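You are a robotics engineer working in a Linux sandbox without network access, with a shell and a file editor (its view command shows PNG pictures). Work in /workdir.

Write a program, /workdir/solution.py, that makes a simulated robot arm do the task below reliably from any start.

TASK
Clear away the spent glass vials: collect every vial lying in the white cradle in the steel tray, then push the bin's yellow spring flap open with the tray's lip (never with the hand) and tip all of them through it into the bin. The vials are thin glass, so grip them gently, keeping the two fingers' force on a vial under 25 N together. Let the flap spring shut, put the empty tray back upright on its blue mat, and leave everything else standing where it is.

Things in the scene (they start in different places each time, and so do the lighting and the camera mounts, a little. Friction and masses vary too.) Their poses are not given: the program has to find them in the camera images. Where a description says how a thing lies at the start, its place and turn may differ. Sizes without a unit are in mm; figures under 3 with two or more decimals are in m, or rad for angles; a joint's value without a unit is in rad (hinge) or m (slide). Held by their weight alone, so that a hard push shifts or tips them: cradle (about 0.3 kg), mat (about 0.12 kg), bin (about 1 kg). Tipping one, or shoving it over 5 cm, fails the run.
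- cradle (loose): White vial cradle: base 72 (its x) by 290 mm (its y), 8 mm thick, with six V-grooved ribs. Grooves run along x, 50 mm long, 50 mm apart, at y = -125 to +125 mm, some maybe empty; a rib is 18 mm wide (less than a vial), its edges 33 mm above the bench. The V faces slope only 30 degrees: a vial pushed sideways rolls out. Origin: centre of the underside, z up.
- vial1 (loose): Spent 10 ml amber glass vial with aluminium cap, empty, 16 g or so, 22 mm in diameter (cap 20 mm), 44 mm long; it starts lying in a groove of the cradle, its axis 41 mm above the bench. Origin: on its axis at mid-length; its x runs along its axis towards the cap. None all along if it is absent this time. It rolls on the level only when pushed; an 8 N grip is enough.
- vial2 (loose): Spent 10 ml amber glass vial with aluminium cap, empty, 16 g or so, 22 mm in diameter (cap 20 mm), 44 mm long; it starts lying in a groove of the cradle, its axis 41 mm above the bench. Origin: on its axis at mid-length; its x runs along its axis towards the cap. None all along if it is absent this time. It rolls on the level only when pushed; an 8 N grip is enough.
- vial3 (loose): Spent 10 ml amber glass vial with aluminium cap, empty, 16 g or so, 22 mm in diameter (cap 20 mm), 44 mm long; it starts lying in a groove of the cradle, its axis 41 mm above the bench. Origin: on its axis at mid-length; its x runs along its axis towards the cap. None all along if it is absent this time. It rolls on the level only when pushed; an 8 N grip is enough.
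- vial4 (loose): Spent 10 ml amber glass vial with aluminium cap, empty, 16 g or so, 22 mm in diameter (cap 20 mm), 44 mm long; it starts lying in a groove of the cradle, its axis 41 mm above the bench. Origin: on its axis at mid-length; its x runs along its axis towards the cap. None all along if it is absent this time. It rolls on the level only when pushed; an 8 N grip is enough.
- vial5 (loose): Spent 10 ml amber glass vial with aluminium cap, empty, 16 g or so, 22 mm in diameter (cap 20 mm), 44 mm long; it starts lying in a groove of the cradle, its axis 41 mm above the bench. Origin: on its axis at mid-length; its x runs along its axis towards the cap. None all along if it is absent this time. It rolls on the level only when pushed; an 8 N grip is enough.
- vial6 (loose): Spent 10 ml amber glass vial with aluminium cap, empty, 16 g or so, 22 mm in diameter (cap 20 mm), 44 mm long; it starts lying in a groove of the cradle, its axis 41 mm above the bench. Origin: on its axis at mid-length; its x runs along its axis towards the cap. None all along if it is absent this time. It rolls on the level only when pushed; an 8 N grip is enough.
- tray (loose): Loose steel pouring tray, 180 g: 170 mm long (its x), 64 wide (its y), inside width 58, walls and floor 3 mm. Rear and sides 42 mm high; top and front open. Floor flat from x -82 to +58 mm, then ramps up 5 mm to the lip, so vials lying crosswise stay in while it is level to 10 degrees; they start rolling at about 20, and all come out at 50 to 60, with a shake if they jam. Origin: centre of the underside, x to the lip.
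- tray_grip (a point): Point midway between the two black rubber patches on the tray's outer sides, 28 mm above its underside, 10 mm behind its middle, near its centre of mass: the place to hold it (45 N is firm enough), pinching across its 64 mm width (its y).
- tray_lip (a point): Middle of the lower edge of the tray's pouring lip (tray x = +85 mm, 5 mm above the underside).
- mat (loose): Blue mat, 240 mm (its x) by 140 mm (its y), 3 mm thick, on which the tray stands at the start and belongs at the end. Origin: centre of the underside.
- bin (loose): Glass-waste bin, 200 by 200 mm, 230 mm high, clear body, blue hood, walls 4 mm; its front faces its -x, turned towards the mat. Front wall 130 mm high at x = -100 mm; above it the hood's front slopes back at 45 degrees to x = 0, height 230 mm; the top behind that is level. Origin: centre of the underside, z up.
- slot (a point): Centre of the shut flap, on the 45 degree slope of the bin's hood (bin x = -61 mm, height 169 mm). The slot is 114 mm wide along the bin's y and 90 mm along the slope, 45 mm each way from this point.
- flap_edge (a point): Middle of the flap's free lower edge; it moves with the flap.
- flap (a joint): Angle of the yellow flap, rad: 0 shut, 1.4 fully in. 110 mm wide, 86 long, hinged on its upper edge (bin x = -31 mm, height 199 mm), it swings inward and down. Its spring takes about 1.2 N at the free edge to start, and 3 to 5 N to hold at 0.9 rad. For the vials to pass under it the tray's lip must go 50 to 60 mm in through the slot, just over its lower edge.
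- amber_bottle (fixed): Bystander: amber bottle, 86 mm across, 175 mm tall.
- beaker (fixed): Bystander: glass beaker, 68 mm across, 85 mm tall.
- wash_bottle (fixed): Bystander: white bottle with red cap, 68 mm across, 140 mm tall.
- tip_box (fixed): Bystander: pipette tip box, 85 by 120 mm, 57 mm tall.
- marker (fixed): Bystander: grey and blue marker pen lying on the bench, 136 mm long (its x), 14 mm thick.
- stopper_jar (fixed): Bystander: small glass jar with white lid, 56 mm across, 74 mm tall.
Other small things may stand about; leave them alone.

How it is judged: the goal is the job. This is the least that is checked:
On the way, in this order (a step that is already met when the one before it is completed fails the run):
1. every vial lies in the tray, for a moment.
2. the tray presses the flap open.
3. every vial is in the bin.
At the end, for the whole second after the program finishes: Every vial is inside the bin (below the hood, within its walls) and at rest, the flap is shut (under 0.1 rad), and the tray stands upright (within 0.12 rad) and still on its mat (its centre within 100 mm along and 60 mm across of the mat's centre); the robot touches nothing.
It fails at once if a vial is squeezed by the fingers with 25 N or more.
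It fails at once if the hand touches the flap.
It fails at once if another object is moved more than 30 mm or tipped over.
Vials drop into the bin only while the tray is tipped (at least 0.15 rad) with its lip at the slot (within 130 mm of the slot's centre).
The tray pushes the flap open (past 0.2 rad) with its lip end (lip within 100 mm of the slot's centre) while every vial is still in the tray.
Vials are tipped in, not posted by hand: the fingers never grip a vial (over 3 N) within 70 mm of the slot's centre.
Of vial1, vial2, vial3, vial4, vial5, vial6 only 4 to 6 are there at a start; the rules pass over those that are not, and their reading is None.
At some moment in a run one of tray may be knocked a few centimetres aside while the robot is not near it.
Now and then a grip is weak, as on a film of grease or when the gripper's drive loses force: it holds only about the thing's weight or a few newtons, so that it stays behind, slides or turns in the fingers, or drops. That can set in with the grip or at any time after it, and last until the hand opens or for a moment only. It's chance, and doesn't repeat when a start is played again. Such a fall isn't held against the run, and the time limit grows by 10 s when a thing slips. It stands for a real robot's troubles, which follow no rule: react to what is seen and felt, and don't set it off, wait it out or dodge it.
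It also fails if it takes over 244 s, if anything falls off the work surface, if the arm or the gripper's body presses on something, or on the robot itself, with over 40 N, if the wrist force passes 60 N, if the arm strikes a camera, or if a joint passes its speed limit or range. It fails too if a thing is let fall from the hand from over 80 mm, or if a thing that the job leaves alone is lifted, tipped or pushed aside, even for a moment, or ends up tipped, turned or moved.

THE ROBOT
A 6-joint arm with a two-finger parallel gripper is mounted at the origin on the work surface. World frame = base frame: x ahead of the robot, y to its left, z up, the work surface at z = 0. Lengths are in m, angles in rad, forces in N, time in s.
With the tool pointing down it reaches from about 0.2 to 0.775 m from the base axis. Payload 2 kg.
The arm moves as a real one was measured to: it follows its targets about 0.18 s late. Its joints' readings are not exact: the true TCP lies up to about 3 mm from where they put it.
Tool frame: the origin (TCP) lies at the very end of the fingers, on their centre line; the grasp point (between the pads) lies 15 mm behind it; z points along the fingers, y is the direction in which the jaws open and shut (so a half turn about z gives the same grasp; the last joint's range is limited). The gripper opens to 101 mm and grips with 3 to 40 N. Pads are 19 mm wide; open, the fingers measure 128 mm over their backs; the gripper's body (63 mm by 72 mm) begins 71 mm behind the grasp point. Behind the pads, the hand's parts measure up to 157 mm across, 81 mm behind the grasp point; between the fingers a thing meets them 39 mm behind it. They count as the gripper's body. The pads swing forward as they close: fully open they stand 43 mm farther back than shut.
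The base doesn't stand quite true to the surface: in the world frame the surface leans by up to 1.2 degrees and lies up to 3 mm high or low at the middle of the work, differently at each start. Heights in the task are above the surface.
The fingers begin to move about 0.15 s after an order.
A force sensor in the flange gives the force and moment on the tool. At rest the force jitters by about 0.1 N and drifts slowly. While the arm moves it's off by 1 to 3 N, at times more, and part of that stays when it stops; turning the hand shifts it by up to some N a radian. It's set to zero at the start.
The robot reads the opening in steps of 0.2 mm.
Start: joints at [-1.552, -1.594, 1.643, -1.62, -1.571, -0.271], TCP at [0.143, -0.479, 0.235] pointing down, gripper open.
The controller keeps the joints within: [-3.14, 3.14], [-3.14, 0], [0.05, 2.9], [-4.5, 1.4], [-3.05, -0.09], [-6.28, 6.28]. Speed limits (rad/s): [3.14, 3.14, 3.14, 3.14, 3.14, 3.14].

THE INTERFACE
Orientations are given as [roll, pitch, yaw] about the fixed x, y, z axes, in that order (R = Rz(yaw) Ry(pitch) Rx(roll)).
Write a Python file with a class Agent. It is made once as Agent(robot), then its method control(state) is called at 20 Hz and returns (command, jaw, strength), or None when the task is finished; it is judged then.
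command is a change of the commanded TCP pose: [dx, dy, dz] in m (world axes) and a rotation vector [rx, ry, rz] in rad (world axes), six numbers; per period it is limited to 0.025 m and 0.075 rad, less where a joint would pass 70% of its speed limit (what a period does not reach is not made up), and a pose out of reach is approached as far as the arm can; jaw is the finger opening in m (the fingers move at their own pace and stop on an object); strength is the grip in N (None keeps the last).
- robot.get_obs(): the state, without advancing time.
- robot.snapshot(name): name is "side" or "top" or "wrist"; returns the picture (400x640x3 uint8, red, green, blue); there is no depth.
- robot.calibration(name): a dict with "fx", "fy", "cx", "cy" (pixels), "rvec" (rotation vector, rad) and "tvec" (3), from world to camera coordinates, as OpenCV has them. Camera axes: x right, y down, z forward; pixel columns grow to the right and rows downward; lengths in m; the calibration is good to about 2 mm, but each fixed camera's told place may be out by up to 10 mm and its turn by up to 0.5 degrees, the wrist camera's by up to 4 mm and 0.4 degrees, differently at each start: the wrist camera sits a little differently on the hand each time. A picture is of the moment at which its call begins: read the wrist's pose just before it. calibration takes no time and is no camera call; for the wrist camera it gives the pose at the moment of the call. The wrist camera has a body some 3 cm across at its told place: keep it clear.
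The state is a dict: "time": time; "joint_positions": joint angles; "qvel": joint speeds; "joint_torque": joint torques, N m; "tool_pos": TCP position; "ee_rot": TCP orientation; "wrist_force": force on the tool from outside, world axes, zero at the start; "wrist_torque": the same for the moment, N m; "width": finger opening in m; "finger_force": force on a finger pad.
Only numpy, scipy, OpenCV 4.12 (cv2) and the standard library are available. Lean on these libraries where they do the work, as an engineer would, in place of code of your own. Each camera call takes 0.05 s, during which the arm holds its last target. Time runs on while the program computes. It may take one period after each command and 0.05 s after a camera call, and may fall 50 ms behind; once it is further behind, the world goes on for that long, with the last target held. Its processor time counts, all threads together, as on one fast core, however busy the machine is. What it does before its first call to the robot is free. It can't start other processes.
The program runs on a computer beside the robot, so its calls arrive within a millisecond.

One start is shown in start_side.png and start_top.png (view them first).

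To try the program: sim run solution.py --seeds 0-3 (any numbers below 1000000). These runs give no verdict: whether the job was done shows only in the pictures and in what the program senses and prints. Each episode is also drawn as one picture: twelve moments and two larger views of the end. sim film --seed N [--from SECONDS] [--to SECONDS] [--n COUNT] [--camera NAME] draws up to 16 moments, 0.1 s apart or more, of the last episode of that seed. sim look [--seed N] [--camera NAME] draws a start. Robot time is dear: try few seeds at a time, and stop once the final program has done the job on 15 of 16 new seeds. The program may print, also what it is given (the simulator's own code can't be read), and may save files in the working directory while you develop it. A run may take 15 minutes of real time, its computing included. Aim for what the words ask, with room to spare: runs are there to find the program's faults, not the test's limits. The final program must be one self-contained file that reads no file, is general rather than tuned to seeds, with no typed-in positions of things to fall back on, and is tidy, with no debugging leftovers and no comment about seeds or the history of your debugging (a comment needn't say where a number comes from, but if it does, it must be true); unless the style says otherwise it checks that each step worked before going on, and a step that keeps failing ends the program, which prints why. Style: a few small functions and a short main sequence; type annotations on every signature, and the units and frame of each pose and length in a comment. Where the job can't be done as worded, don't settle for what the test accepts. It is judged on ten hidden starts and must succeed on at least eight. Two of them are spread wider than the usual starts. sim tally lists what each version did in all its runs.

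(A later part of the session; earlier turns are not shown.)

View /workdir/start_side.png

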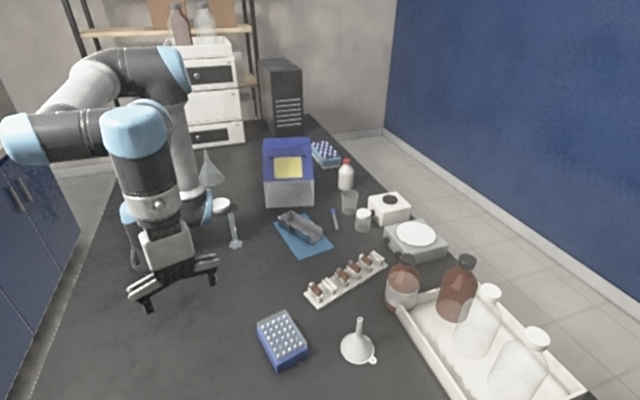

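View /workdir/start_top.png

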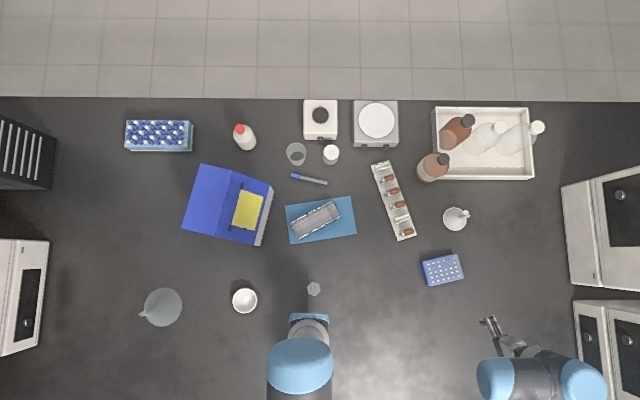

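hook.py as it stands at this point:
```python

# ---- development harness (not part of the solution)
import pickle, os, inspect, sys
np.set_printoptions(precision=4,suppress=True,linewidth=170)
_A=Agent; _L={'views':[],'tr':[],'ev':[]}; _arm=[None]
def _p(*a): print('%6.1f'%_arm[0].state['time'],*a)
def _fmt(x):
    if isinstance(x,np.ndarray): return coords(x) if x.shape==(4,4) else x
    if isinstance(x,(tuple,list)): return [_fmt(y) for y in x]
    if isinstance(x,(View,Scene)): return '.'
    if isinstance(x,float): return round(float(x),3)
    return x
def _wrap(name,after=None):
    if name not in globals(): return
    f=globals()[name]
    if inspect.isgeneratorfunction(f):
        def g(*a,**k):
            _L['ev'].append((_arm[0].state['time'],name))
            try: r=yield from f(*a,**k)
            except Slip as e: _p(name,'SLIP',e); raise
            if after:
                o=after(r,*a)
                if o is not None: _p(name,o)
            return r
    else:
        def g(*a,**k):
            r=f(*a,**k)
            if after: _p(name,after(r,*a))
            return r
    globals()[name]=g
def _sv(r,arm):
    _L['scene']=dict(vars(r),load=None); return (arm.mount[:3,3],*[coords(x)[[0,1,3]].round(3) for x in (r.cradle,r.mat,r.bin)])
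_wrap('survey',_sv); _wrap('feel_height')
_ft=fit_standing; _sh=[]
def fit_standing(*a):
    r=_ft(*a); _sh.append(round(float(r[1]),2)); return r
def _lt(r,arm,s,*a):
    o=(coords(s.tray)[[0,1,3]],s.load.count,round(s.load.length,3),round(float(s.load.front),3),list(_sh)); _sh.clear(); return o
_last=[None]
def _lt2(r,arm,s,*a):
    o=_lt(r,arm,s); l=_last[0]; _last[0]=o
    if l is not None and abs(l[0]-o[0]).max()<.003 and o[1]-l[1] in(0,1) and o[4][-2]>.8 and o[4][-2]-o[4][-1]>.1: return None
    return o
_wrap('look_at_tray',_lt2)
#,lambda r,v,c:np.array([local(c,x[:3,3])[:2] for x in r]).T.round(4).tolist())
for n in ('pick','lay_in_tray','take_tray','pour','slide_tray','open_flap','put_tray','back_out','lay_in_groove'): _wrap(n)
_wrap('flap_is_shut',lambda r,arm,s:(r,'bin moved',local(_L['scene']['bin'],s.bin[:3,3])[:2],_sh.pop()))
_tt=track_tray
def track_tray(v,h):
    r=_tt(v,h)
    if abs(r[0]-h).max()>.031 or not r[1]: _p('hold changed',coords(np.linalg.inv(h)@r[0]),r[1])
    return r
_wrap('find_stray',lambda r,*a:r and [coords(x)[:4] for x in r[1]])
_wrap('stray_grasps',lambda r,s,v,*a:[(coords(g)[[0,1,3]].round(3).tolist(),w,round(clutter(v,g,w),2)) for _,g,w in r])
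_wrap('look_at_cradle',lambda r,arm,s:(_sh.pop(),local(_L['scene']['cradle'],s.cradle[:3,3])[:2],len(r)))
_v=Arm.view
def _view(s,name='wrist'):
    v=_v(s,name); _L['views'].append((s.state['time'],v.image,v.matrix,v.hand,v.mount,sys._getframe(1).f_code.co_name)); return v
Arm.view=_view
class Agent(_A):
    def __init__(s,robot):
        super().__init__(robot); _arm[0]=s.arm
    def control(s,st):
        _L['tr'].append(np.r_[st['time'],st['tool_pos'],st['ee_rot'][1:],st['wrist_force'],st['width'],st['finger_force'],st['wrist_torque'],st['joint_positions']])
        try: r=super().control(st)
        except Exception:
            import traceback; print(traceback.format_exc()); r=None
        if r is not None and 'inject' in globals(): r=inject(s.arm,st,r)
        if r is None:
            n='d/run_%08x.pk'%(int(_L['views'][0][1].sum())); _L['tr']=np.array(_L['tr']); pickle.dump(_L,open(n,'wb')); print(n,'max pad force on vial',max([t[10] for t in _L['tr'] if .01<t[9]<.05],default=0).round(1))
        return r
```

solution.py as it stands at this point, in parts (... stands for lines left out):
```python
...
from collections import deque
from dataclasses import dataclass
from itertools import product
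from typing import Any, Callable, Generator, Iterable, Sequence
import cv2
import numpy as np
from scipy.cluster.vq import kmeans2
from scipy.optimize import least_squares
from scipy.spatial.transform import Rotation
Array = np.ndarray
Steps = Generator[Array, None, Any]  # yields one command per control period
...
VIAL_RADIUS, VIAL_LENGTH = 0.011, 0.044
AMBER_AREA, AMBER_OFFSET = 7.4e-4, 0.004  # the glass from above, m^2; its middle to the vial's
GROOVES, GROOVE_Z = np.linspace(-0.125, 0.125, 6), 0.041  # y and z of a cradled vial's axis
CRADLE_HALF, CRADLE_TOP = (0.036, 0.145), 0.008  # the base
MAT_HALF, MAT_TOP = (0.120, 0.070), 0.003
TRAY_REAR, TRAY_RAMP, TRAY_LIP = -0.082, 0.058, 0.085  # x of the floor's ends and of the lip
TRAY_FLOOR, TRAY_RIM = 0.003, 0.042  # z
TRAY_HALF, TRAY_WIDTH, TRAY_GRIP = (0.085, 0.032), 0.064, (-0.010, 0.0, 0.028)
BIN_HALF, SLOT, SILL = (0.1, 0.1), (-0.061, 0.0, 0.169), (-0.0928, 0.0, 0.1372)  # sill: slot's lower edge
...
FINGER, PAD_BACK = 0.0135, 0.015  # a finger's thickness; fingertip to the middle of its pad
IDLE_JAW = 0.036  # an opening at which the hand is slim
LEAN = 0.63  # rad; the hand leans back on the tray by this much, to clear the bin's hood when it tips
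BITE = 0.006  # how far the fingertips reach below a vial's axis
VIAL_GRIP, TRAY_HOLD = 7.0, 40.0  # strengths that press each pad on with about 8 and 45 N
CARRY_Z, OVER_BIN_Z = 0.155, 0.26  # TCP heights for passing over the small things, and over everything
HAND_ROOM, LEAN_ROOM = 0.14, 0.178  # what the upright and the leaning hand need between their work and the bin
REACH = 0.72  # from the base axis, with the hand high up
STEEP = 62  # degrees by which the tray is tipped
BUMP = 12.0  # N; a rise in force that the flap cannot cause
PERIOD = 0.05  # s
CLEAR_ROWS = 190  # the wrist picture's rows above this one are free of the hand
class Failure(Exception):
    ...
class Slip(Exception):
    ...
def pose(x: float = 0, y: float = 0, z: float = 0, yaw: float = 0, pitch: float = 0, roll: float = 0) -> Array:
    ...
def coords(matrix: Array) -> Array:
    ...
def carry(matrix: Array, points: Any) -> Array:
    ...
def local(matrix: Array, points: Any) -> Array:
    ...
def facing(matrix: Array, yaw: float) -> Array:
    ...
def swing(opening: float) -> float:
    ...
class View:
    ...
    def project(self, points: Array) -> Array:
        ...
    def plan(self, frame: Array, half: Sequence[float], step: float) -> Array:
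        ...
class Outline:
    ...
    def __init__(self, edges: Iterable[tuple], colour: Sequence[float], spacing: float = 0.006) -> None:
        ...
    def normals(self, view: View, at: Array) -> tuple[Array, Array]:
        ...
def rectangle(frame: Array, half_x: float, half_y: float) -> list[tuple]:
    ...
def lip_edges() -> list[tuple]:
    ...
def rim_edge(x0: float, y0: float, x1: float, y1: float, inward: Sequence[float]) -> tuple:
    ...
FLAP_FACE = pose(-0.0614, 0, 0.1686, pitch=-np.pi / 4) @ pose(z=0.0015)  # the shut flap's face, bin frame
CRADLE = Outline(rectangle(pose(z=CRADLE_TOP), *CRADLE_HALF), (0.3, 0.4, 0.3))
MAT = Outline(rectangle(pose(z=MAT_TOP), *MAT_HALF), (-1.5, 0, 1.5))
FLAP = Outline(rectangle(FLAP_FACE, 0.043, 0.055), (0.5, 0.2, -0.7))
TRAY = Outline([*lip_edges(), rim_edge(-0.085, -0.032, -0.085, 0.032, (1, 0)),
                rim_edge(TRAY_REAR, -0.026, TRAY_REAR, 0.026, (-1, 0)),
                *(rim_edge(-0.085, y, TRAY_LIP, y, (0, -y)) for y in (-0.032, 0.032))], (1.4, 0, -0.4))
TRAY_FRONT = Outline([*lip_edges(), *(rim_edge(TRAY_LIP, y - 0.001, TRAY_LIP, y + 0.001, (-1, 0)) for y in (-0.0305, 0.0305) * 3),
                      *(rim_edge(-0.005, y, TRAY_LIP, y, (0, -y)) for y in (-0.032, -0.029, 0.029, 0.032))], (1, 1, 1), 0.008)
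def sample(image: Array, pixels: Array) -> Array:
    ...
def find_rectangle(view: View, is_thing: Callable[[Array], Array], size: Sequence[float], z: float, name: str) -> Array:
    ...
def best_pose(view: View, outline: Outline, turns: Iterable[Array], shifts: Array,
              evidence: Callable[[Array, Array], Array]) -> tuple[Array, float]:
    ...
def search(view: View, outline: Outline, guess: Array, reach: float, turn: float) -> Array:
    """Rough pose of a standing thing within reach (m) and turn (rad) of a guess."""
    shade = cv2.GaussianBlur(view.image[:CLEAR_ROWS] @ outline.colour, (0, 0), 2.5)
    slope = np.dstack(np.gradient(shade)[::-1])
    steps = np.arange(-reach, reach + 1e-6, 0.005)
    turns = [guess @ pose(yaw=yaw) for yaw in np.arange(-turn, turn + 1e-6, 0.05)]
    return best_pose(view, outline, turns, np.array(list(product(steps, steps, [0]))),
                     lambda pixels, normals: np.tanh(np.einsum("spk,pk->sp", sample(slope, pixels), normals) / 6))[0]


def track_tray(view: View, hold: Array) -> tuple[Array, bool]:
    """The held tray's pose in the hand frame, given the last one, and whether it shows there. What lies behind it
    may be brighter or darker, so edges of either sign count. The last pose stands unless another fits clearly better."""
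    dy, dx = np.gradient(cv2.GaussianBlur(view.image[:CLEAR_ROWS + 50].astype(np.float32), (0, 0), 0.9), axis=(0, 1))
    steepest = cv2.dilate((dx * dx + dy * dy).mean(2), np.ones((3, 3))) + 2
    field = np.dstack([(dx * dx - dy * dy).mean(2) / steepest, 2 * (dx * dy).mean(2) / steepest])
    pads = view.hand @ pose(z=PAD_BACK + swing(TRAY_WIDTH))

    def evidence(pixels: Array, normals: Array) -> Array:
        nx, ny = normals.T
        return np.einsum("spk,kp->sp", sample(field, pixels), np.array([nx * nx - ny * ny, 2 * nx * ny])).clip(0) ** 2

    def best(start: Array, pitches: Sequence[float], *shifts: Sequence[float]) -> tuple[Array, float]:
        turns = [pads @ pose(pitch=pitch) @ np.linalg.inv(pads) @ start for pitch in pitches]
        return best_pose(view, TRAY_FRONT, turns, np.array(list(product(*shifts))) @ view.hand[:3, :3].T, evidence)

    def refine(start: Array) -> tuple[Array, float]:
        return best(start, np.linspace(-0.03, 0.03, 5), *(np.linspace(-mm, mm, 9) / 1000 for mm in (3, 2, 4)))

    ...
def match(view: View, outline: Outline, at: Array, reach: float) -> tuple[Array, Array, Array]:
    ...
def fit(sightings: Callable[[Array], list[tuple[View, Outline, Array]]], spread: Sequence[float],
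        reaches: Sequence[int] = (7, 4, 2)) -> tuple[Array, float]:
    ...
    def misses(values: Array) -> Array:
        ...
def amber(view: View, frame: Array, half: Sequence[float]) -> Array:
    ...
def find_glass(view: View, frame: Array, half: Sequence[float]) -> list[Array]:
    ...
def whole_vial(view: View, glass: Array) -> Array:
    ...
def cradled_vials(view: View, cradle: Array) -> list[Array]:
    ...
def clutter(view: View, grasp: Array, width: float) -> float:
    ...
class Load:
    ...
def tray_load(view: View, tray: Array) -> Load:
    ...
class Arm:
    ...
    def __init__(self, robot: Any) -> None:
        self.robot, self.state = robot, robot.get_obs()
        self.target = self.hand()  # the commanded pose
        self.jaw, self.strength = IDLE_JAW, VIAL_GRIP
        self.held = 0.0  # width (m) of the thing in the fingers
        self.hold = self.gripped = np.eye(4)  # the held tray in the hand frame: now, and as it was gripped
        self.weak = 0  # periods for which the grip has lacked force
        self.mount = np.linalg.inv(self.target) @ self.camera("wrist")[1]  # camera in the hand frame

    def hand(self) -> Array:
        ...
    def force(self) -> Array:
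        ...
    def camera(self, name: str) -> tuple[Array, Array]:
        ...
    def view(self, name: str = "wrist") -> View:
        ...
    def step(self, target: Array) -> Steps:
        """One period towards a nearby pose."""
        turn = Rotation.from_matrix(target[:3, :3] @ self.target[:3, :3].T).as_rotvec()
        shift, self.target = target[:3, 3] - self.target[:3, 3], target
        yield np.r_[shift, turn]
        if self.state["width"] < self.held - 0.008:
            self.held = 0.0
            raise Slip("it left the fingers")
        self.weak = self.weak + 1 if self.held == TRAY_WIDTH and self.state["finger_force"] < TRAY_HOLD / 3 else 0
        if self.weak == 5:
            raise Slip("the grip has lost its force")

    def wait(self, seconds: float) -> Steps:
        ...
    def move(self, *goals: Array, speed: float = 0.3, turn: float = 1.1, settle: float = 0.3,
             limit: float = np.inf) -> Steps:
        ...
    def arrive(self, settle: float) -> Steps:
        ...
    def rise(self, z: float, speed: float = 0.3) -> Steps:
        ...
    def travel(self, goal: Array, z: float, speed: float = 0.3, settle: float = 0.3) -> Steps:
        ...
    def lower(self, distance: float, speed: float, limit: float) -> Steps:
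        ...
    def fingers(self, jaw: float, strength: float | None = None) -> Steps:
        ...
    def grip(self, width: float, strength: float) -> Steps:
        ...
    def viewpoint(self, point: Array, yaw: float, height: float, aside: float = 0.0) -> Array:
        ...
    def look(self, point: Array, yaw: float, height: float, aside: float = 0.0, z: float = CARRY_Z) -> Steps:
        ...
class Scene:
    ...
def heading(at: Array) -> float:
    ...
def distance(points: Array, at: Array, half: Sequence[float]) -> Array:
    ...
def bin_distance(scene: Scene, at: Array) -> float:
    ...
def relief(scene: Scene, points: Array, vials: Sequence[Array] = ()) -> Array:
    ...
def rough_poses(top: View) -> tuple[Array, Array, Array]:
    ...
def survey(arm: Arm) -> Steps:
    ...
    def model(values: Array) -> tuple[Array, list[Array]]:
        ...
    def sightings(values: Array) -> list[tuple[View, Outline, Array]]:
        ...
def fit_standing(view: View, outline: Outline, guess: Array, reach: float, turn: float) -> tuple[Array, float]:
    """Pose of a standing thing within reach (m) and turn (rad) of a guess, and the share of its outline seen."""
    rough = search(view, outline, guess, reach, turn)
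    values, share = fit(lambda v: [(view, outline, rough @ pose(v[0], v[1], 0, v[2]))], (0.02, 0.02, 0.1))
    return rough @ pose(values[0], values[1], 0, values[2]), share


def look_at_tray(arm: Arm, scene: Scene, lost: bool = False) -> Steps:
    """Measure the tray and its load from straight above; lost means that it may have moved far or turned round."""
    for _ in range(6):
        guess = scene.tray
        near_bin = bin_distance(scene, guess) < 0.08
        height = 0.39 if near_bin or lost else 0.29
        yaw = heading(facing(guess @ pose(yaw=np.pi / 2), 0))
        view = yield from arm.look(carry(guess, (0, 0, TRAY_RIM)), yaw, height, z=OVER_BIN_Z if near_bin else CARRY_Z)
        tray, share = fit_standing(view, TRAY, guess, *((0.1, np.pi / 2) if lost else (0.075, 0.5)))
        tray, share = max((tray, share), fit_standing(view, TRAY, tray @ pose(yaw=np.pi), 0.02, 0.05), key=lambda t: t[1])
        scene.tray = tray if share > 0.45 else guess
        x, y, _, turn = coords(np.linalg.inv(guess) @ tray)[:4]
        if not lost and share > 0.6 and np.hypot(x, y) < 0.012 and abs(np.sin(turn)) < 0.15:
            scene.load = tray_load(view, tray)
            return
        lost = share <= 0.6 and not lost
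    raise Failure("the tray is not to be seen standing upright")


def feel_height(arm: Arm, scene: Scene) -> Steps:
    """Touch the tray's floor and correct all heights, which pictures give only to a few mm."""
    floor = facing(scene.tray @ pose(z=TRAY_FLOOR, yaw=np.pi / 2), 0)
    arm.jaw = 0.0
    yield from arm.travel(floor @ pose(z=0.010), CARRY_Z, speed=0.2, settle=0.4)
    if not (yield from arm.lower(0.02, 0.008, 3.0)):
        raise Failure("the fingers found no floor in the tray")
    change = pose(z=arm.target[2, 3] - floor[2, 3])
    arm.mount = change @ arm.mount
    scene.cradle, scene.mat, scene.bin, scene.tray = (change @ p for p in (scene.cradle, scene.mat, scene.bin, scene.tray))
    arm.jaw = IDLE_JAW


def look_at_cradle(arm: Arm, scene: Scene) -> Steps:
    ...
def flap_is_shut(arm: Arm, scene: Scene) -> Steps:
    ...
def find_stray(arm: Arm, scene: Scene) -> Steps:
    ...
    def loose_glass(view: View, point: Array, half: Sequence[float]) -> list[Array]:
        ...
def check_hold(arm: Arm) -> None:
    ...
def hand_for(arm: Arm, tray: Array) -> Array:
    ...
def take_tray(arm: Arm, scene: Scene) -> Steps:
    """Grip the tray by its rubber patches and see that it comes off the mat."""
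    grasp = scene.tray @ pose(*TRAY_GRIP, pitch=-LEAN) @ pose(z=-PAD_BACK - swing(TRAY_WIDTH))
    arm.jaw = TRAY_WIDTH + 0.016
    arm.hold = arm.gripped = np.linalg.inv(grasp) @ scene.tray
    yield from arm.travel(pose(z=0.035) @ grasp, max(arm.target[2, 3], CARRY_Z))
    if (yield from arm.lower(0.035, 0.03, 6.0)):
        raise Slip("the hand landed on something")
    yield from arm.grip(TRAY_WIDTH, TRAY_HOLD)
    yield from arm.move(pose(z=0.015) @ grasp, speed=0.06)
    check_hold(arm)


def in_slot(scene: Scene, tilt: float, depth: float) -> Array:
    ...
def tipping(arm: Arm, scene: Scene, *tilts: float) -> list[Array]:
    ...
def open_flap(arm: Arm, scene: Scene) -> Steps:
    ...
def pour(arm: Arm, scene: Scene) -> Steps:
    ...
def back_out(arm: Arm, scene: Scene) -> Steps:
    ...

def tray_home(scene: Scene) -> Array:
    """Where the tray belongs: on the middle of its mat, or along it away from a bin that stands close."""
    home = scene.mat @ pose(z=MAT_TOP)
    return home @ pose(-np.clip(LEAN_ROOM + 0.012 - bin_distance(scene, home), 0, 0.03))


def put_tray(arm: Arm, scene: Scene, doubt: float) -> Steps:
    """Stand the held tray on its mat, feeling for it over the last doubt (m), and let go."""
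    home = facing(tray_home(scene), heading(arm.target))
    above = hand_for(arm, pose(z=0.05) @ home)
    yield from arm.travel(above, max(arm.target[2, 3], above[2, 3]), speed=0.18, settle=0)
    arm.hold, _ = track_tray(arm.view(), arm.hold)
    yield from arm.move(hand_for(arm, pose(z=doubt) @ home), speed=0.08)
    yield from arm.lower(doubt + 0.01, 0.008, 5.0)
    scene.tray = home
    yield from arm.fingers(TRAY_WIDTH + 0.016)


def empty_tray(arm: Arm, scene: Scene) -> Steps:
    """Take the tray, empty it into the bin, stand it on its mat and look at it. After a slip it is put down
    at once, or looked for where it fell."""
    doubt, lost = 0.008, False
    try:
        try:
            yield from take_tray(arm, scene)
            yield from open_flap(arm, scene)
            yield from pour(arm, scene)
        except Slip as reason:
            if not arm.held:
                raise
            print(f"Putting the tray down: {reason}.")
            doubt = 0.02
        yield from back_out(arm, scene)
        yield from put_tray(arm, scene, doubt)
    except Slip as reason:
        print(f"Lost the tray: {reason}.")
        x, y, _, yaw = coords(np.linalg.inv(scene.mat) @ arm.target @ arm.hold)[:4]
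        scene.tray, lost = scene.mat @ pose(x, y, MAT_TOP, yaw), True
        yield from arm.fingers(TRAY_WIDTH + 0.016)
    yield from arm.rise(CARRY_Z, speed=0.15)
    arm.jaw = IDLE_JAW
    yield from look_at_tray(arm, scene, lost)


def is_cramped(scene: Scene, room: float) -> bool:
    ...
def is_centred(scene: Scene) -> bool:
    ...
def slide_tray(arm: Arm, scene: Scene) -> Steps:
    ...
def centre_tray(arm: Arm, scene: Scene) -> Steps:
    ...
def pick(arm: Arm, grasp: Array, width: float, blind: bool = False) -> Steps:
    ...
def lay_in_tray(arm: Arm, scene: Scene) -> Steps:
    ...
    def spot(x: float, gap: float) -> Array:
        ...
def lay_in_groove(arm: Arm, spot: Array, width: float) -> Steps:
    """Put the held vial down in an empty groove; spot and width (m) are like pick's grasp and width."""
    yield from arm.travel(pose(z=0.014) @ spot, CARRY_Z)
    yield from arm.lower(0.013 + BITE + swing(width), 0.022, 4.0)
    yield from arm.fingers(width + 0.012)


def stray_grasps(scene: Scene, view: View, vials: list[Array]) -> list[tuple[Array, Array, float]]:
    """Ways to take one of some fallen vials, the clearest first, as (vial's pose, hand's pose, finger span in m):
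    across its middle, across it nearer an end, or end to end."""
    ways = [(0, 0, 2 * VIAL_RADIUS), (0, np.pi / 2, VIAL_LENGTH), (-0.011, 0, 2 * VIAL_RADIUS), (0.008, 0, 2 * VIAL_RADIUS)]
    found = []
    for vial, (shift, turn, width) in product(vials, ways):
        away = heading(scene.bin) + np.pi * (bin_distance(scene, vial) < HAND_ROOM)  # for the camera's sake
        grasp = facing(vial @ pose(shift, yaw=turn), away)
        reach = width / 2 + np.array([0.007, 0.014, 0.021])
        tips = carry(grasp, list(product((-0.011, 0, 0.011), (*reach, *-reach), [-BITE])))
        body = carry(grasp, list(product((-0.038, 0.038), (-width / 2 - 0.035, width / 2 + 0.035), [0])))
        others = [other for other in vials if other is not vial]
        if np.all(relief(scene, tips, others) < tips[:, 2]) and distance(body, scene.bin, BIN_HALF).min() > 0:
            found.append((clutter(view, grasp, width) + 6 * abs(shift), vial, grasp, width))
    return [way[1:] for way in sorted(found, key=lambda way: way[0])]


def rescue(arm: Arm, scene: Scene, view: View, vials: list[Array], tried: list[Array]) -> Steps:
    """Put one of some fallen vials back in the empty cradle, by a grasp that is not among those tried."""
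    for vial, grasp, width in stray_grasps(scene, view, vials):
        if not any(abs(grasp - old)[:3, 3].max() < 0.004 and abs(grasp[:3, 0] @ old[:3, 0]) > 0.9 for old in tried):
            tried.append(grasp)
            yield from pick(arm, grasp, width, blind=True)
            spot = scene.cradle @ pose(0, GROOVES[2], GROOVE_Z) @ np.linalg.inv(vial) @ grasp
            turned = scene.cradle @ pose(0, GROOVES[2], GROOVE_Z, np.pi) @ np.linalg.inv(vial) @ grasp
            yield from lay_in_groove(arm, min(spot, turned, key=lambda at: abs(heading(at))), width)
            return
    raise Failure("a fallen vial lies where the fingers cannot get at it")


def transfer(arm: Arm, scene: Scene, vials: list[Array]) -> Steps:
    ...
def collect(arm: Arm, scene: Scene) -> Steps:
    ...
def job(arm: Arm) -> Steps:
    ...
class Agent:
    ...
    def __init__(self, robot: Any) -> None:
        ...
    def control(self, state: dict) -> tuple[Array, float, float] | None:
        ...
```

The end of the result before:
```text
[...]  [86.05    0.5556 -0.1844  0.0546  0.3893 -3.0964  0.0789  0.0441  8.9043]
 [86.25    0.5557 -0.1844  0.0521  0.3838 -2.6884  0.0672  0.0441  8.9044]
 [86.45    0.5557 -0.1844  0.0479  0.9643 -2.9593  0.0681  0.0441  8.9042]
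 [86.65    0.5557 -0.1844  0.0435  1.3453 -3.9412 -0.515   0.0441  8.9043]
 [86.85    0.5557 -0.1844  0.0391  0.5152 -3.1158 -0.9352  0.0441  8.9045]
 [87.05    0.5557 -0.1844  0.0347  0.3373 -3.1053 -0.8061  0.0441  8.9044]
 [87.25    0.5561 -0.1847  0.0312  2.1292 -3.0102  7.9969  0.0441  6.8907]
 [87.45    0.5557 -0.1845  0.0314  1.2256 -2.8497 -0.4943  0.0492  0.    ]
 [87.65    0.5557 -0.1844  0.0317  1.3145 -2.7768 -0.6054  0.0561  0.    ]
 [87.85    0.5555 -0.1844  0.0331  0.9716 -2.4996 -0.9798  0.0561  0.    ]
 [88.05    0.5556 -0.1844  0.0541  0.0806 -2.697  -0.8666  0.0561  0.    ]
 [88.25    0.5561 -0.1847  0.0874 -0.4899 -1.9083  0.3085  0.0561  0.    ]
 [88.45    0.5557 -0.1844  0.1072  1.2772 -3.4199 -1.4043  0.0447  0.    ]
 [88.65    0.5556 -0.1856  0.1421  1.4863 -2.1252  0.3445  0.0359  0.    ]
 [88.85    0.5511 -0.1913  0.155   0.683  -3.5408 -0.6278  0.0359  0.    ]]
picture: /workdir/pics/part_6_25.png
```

```bash
cd /workdir; python3 - <<'E'
s=open('solution.py').read()
def cut(a,b,new):
    global s
    i=s.index(a); j=s.index(b,i) if b else len(s); s=s[:i]+new+s[j:]
def rep(a,b):
    global s
    assert s.count(a)==1,(a,s.count(a)); s=s.replace(a,b)
rep("across its middle, across it nearer an end, or end to end.","across it or end to end, in the middle or somewhat off it.")
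rep('''    ways = [(0, 0, 2 * VIAL_RADIUS), (0, np.pi / 2, VIAL_LENGTH), (-0.011, 0, 2 * VIAL_RADIUS), (0.008, 0, 2 * VIAL_RADIUS)]
''','''    ways = [*((shift, 0, 2 * VIAL_RADIUS) for shift in (0, -0.011, 0.008)),
            *((shift, np.pi / 2, VIAL_LENGTH) for shift in (0, -0.005, 0.005))]
''')
rep("vial @ pose(shift, yaw=turn), away","vial @ pose(yaw=turn) @ pose(shift), away")
rep('''            spot = scene.cradle @ pose(0, GROOVES[2], GROOVE_Z) @ np.linalg.inv(vial) @ grasp
            turned = scene.cradle @ pose(0, GROOVES[2], GROOVE_Z, np.pi) @ np.linalg.inv(vial) @ grasp
            yield from lay_in_groove(arm, min(spot, turned, key=lambda at: abs(heading(at))), width)
''','''            spots = [scene.cradle @ pose(0, GROOVES[2], GROOVE_Z, yaw) @ np.linalg.inv(vial) @ grasp for yaw in (0, np.pi)]
            yield from lay_in_groove(arm, min(spots, key=lambda spot: abs(heading(spot) - heading(grasp))), width)
''')
cut("def put_tray(","def empty_tray(",'''def under_hand(arm: Arm, scene: Scene) -> Array:
    """The pose in which the held tray would stand if it went straight down, to the height of the mat."""
    x, y, _, yaw = coords(np.linalg.inv(scene.mat) @ arm.target @ arm.hold)[:4]
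    return scene.mat @ pose(x, y, MAT_TOP, yaw)


def put_tray(arm: Arm, scene: Scene, doubt: float) -> Steps:
    """Stand the held tray on its mat, feeling for it over the last doubt (m), and let go."""
    scene.tray = under_hand(arm, scene)
    height = local(scene.tray, (arm.target @ arm.hold)[:3, 3])[2]
    if height > 0.05:
        scene.tray = facing(tray_home(scene), heading(arm.target))
        yield from arm.travel(hand_for(arm, pose(z=0.05) @ scene.tray), arm.target[2, 3], speed=0.18, settle=0)
        arm.hold, _ = track_tray(arm.view(), arm.hold)
    doubt = np.clip(height, 0, doubt)
    yield from arm.move(hand_for(arm, pose(z=doubt) @ scene.tray), speed=0.08)
    yield from arm.lower(doubt + 0.01, 0.008, 5.0)
    yield from arm.fingers(TRAY_WIDTH + 0.016)


''')
rep('''        x, y, _, yaw = coords(np.linalg.inv(scene.mat) @ arm.target @ arm.hold)[:4]
        scene.tray, lost = scene.mat @ pose(x, y, MAT_TOP, yaw), True
''','''        scene.tray, lost = under_hand(arm, scene), True
''')
open('solution.py','w').write(s)
E
cat > injt.py <<'E'

_I={'n':0,'held':False,'on':None}
PLAN=__PLAN__
def inject(arm,st,r):
    held=arm.held>.06
    if held and not _I['held']: _I['n']+=1; _I['on']=None
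    _I['held']=held
    if not held or _I['n'] not in PLAN: return r
    kind,dur,cond=PLAN[_I['n']]
    z=st['tool_pos'][2]; tilt=np.degrees(st['ee_rot'][1]+LEAN); ph=_L['ev'][-1][1]
    if _I['on'] is None and eval(cond): _I['on']=st['time']; _p('INJECT',kind,dur,cond)
    if _I['on'] is not None and st['time']<_I['on']+dur: return (r[0],r[1],3.) if kind=='weak' else (r[0],.07,r[2])
    return r
E
rm -f old/*; mv d/run_* old/
(cat solution.py hook.py; sed "s/__PLAN__/{1:('weak',99,'True'),2:('weak',99,'z>.12'),3:('weak',99,'tilt>28')}/" injt.py) > dev.py; sim run dev.py --seeds 20
(cat solution.py hook.py; sed "s/__PLAN__/{1:('drop',1,'z>.11'),2:('weak',99,'tilt>58')}/" injt.py) > dev.py; sim run dev.py --seeds 16
```

```text
seed 20: ran (180.72 s, 3.82 s of it while the program computed)
  peaks (forces smoothed over 0.04 s; joint_speed as a share of its limit): {'wrist_N': 15.94, 'joint_speed': 0.55}
  printed:
      14.2 survey (array([ 0.0802, -0.011 ,  0.1699]), array([ 0.577, -0.29 ,  1.798]), array([0.457, 0.067, 1.645]), array([0.513, 0.334, 1.5  ]))
      17.0 look_at_tray (array([0.4649, 0.0649, 1.6181]), 0, 0.0, -0.082, [1.0, 0.79, 0.98, 0.77])
      22.9 look_at_cradle (0.93, array([-0.0002, -0.0005]), 4)
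      72.3 look_at_cradle (1.0, array([-0.0002,  0.    ]), 0)
      82.2 look_at_tray (array([0.4571, 0.0479, 1.6461]), 4, 0.089, 0.024, [0.98, 0.74])
      86.7 INJECT weak 99 True
      86.9 take_tray SLIP the grip has lost its force
    Putting the tray down: the grip has lost its force.
      92.3 look_at_tray (array([0.4556, 0.0472, 1.6595]), 4, 0.091, 0.024, [0.98, 0.79])
      99.8 INJECT weak 99 z>.12
     100.1 open_flap SLIP the grip has lost its force
    Putting the tray down: the grip has lost its force.
     122.0 INJECT weak 99 tilt>28
     122.2 pour SLIP the grip has lost its force
    Putting the tray down: the grip has lost its force.
     124.2 hold changed [-0.0099 -0.     -0.0004 -0.      0.11   -0.    ] True
     136.0 look_at_tray (array([ 0.4566,  0.0411, -1.4901]), 4, 0.088, 0.011, [0.67, 0.76])
     136.7 look_at_tray (array([0.4561, 0.0506, 1.6503]), 4, 0.088, 0.067, [0.77, 0.96])
     167.6 look_at_tray (array([0.4558, 0.0495, 1.6519]), 0, 0.0, -0.082, [0.56, 0.48, 1.0, 0.75, 0.98, 0.77])
     169.8 look_at_cradle (1.0, array([-0.0002,  0.    ]), 0)
     177.3 flap_is_shut (np.True_, 'bin moved', array([ 0.0084, -0.0005]), 1.0)
    The tray is empty on its mat, the flap is shut and no vial is left in sight.
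    d/run_056a0f4a.pk max pad force on vial 8.9
seed 20 drawn, picture: /workdir/pics/film_21_20.png
1 run
seed 16: ran (210.75 s, 2.8 s of it while the program computed)
  peaks (forces smoothed over 0.04 s; joint_speed as a share of its limit): {'wrist_N': 11.96, 'joint_speed': 0.55}
  printed:
      13.8 survey (array([ 0.083 , -0.0109,  0.1694]), array([ 0.526, -0.151,  1.771]), array([0.468, 0.108, 1.783]), array([0.511, 0.386, 1.409]))
      16.2 look_at_tray (array([ 0.4839,  0.097 , -1.3046]), 0, 0.0, -0.082, [0.73, 1.0, 0.98, 0.75])
      21.9 look_at_cradle (0.97, array([-0.0002,  0.0001]), 4)
      69.4 look_at_cradle (1.0, array([-0.0002, -0.0002]), 0)
      77.9 INJECT drop 1 z>.11
      78.2 open_flap SLIP the tray moved in the fingers
    Putting the tray down: the tray moved in the fingers.
      78.7 put_tray SLIP the grip has lost its force
    Lost the tray: the grip has lost its force.
      82.5 look_at_tray (array([ 0.4808,  0.102 , -1.2989]), 2, 0.044, -0.003, [1.0, 0.79, 0.98, 0.68])
      84.5 look_at_cradle (1.0, array([-0.0002, -0.0002]), 0)
      92.4 find_stray [array([ 0.3514,  0.0618,  0.0135, -2.9329])]
      92.4 stray_grasps [([0.351, 0.062, 0.209], 0.022, 0.0), ([0.344, 0.06, 0.209], 0.022, 0.0), ([0.351, 0.062, 1.78], 0.044, 0.05), ([0.35, 0.067, 1.78], 0.044, 0.04), ([0.362, 0.064, 0.209], 0.022, 0.02), ([0.352, 0.057, 1.78], 0.044, 0.06)]
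     106.7 look_at_cradle (1.0, array([-0.0001, -0.0002]), 1)
     120.7 look_at_cradle (1.0, array([-0.0002, -0.0002]), 0)
     129.3 find_stray [array([ 0.5809,  0.1904,  0.0145, -2.9659])]
     129.3 stray_grasps [([0.581, 0.19, -1.395], 0.044, 0.0), ([0.581, 0.19, -2.966], 0.022, 0.03), ([0.58, 0.195, -1.395], 0.044, 0.0), ([0.582, 0.185, -1.395], 0.044, 0.0), ([0.592, 0.192, -2.966], 0.022, 0.0), ([0.573, 0.189, -2.966], 0.022, 0.03)]
     149.6 look_at_cradle (1.0, array([-0.0002,  0.002 ]), 1)
     161.3 look_at_tray (array([ 0.4802,  0.1062, -1.2906]), 4, 0.076, 0.016, [0.97, 0.7])
     163.3 look_at_cradle (1.0, array([-0.0003,  0.002 ]), 0)
     182.8 INJECT weak 99 tilt>58
     183.1 pour SLIP the grip has lost its force
    Putting the tray down: the grip has lost its force.
     196.5 look_at_tray (array([0.4691, 0.1001, 1.7877]), 0, 0.0, -0.082, [0.94, 0.76])
     198.6 look_at_cradle (1.0, array([-0.0003,  0.0019]), 0)
     207.6 flap_is_shut (np.True_, 'bin moved', array([ 0.0036, -0.0003]), 1.0)
    The tray is empty on its mat, the flap is shut and no vial is left in sight.
    d/run_0586cb7a.pk max pad force on vial 9.9
seed 16 drawn, picture: /workdir/pics/film_22_16.png
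1 run
```

```bash
cd /workdir; cat > t10.py <<'E'
from solution import *
import pickle,sys
np.set_printoptions(precision=4,suppress=True)
L=pickle.load(open('d/run_056a0f4a.pk','rb')); mat=L['scene']['mat']; I=[]
for v in L['views']:
    if v[5]=='look' and (135<v[0]<137 or 164<v[0]<168):
        vw=View(*v[1:5]); g=pose(z=v[4][2,3]-L['views'][1][4][2,3]*0-v[4][2,3])@mat@pose(-.019,0,.003); im=v[1][:240].copy()
        r=search(vw,TRAY,g,.075,.5); t,s=fit_standing(vw,TRAY,g,.075,.5); print(v[0],coords(r)[[0,1,3]],coords(t)[[0,1,3]],s)
        for p in vw.project(carry(r,TRAY.points)): cv2.circle(im,tuple(np.int32(p*16)),10,(0,255,0),-1,cv2.LINE_AA,4)
        I.append(cv2.resize(im[:,:,::-1],None,fx=1.5,fy=1.5))
I.append(I[0]*0)
cv2.imwrite('m.png',np.vstack([np.hstack(I[i:i+2]) for i in range(0,len(I)-1,2)]))
E
python3 t10.py
```

View /workdir/m.png

```text
136.0 [0.4579 0.0281 1.6451] [0.4576 0.03   1.6524] 0.6666666666666666
136.65 [0.4579 0.0281 1.6451] [0.4577 0.0303 1.6511] 0.65625
165.2583 [0.4579 0.0181 1.6451] [0.4589 0.0099 1.6545] 0.5625
166.2583 [0.4579 0.0481 1.6451] [0.4563 0.0503 1.6481] 1.0
167.5917 [0.4579 0.0481 1.6451] [0.4558 0.0494 1.6519] 0.9791666666666666
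```

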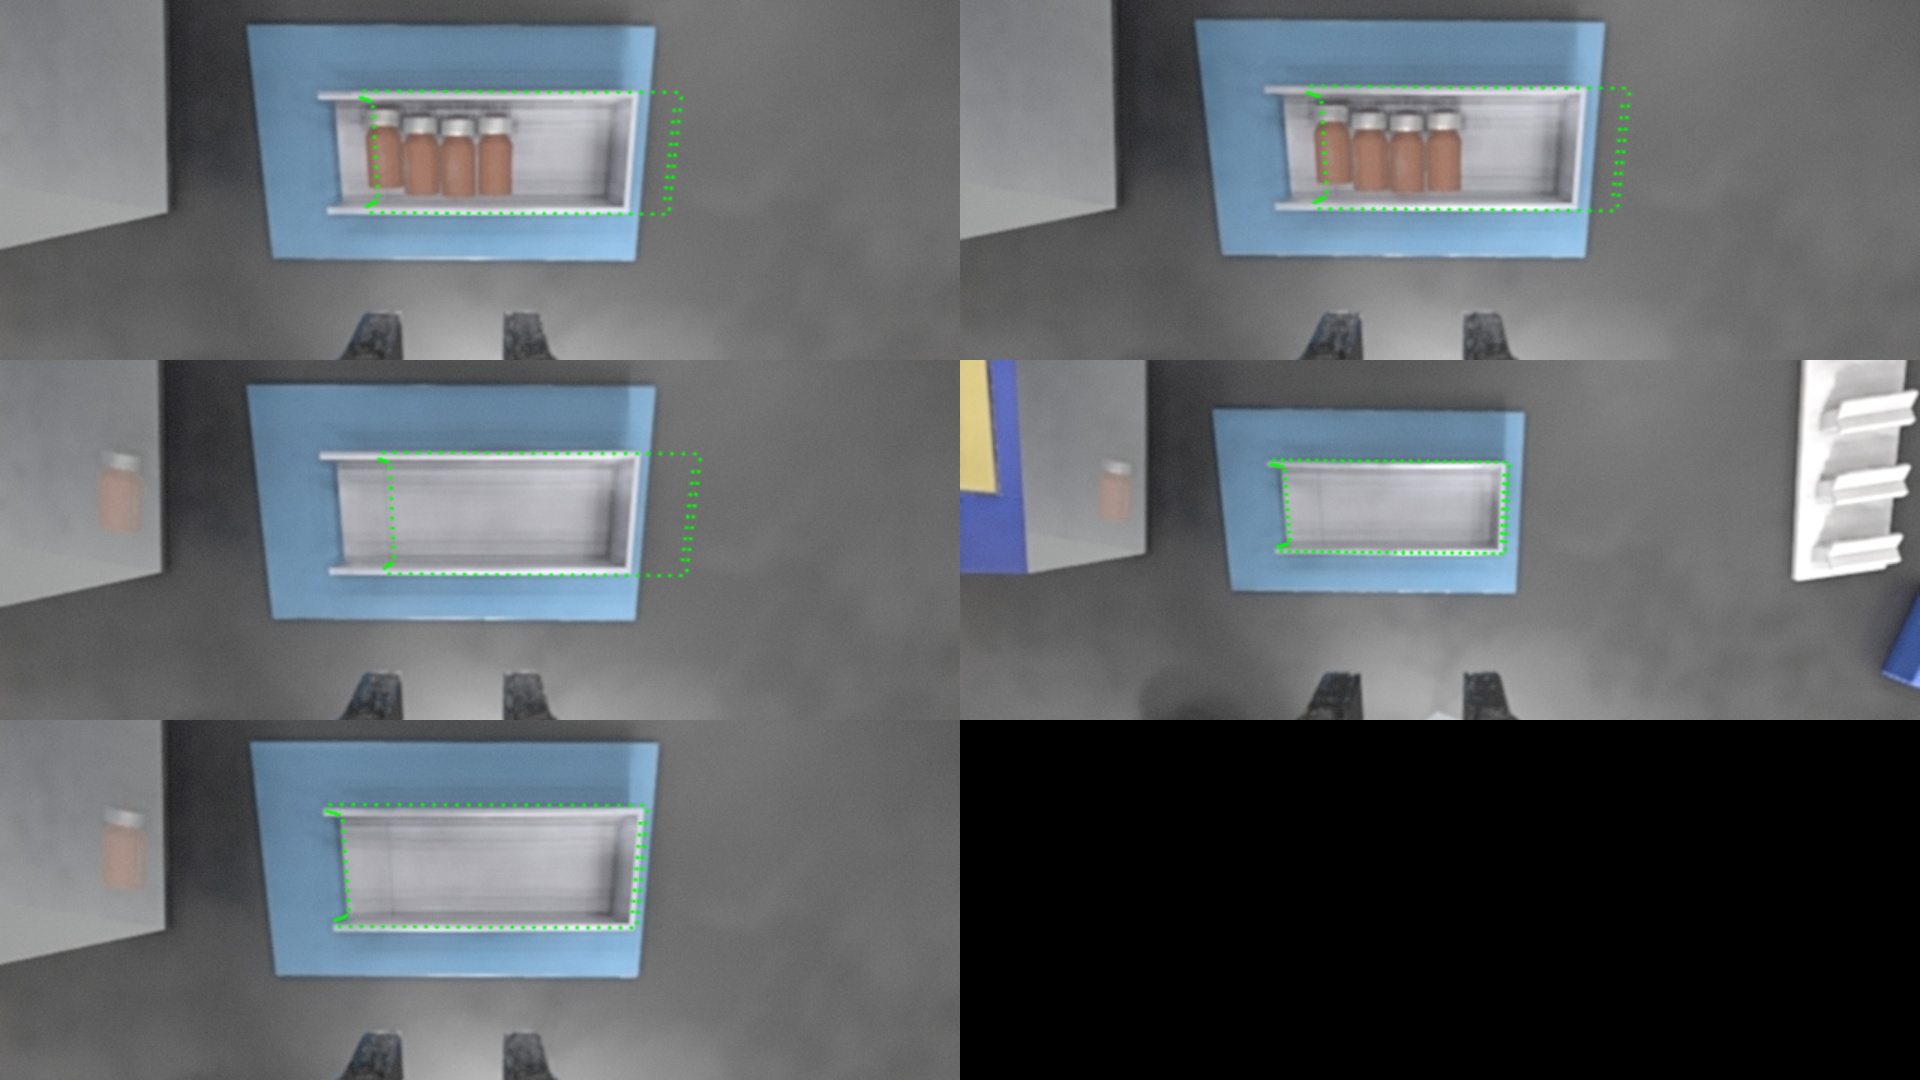

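```bash
cd /workdir; python3 - <<'E'
s=open('solution.py').read()
def cut(a,b,new):
    global s
    i=s.index(a); j=s.index(b,i) if b else len(s); s=s[:i]+new+s[j:]
def rep(a,b):
    global s
    assert s.count(a)==1,(a,s.count(a)); s=s.replace(a,b)
rep('''    steps = np.arange(-reach, reach + 1e-6, 0.005)
''','''    steps = np.arange(-reach, reach + 1e-6, min(0.005, reach / 10))
''')
rep('''    return best_pose(view, outline, turns, np.array(list(product(steps, steps, [0]))),
                     lambda pixels, normals: np.tanh(np.einsum("spk,pk->sp", sample(slope, pixels), normals) / 6))[0]
''','''
    def evidence(pixels: Array, normals: Array) -> Array:
        return np.tanh(np.einsum("spk,pk->sp", sample(slope, pixels), normals).clip(0) / 6)

    return best_pose(view, outline, turns, np.array(list(product(steps, steps, [0]))), evidence)[0]
''')
cut("def look_at_tray(","def feel_height(",'''def fit_tray(view: View, guess: Array, reach: float, turn: float) -> tuple[Array, float]:
    """As fit_standing, for the tray, whichever way round it stands."""
    first = fit_standing(view, TRAY, guess, reach, turn)
    again = [fit_standing(view, TRAY, first[0] @ pose(yaw=yaw), 0.03, 0.05) for yaw in (0, np.pi)]
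    return max(first, *again, key=lambda pair: pair[1])


def look_at_tray(arm: Arm, scene: Scene, lost: bool = False) -> Steps:
    """Measure the tray and its load from straight above; lost means that it may have moved far or turned round."""
    for needed in (0.82, 0.82, 0.82, 0.75, 0.68, 0.62):  # share of its outline
        guess = scene.tray
        near_bin = bin_distance(scene, guess) < 0.08
        yaw = heading(facing(guess @ pose(yaw=np.pi / 2), 0))
        view = yield from arm.look(carry(guess, (0, 0, TRAY_RIM)), yaw, 0.39 if near_bin or lost else 0.29,
                                   z=OVER_BIN_Z if near_bin else CARRY_Z)
        tray, share = fit_tray(view, guess, *((0.1, np.pi / 2) if lost else (0.075, 0.5)))
        scene.tray = tray if share > 0.45 else guess
        x, y, _, turn = coords(np.linalg.inv(guess) @ tray)[:4]
        if not lost and share > needed and np.hypot(x, y) < 0.015 and abs(np.sin(turn)) < 0.15:
            scene.load = tray_load(view, tray)
            return
        lost = share <= needed and not lost
    raise Failure("the tray is not to be seen standing upright")


''')
rep('''        self.weak = 0  # periods for which the grip has lacked force
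''','''        self.least_force, self.weak = 0.0, 0  # pad force (N) asked of the grip, and periods spent under it
''')
rep('''self.held == TRAY_WIDTH and self.state["finger_force"] < TRAY_HOLD / 3 else 0
        if self.weak == 5:''','''self.state["finger_force"] < self.least_force else 0
        if self.weak == 5:''')
rep("    yield from arm.grip(TRAY_WIDTH, TRAY_HOLD)\n","    yield from arm.grip(TRAY_WIDTH, TRAY_HOLD)\n    arm.least_force = TRAY_HOLD / 3\n")
rep('''            doubt = 0.02
''','''            doubt = 0.02
        finally:
            arm.least_force = 0.0
''')
rep("arm.lower(0.013 + BITE + swing(width), 0.022, 4.0)","arm.lower(0.0115 + BITE + swing(width), 0.022, 4.0)")
open('solution.py','w').write(s)
h=open('hook.py').read()
h=h.replace("o[4][-2]>.8 and o[4][-2]-o[4][-1]>.1","len(o[4])==3 and o[4][-2]>.85 and o[4][-2]-o[4][-1]>.1")
open('hook.py','w').write(h)
E
cat > t11.py <<'E'
from solution import *
import pickle,glob,time
from multiprocessing import Pool
def run(f):
    L=pickle.load(open(f,'rb')); mat=L['scene']['mat']; rng=np.random.default_rng(0); out=[]
    for v in L['views'][8:]:
        vw=View(*v[1:5]); c=vw.hand@vw.mount
        if v[5]!='look' or abs(c[2,3]-.335)>.012 or abs(heading(vw.hand))>.7: continue
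        dz=v[4][2,3]-L['views'][8][4][2,3]
        p=local(mat,c[:3,3]); g=pose(z=dz)@mat@pose(p[0],p[1],.003,heading(vw.hand)+np.pi/2-heading(mat))
        R=[]; t=time.time()
        for k in range(3): R.append(fit_tray(vw,g@pose(*rng.uniform(-.01,.01,2),0,rng.uniform(-.2,.2)+np.pi*(k==2)),.075,.5))
        out.append('%.2f%s'%(min(r[1] for r in R),'' if max(abs(r[0]-R[0][0]).max() for r in R)<.01 else '?'))
    return f,' '.join(out),round((time.time()-t)/3,2)
with Pool(4) as p:
    for r in p.map(run,glob.glob('d/run*')+glob.glob('old/run*')): print(*r)
E
OMP_NUM_THREADS=1 OPENBLAS_NUM_THREADS=1 python3 t11.py
```

```text
d/run_056a0f4a.pk 0.98 0.96 0.98 0.97 0.97 0.98 0.98 0.98 0.98 0.96 0.98 0.97 0.99 0.96 0.97 0.98 0.97 0.29
d/run_0586cb7a.pk 0.98 0.97 0.97 0.97 0.97 0.97 0.98 0.98 0.97 0.97 0.98 0.97 0.98 0.94 0.93 0.3
old/run_05657360.pk 0.98 0.96 0.97 0.99 0.98 0.99 0.98 0.99 0.97 0.99 0.98 0.99 0.98 0.98 0.98 0.3
old/run_053dbbe1.pk 0.98 0.98 0.98 0.86 0.98 0.98 0.98 0.98 0.98 0.98 0.22
old/run_055d31f2.pk 0.99 0.97 0.98 0.97 0.97 0.99 0.98 0.97 0.97 0.97 0.96 0.98 0.98 0.99 0.98 0.28
```

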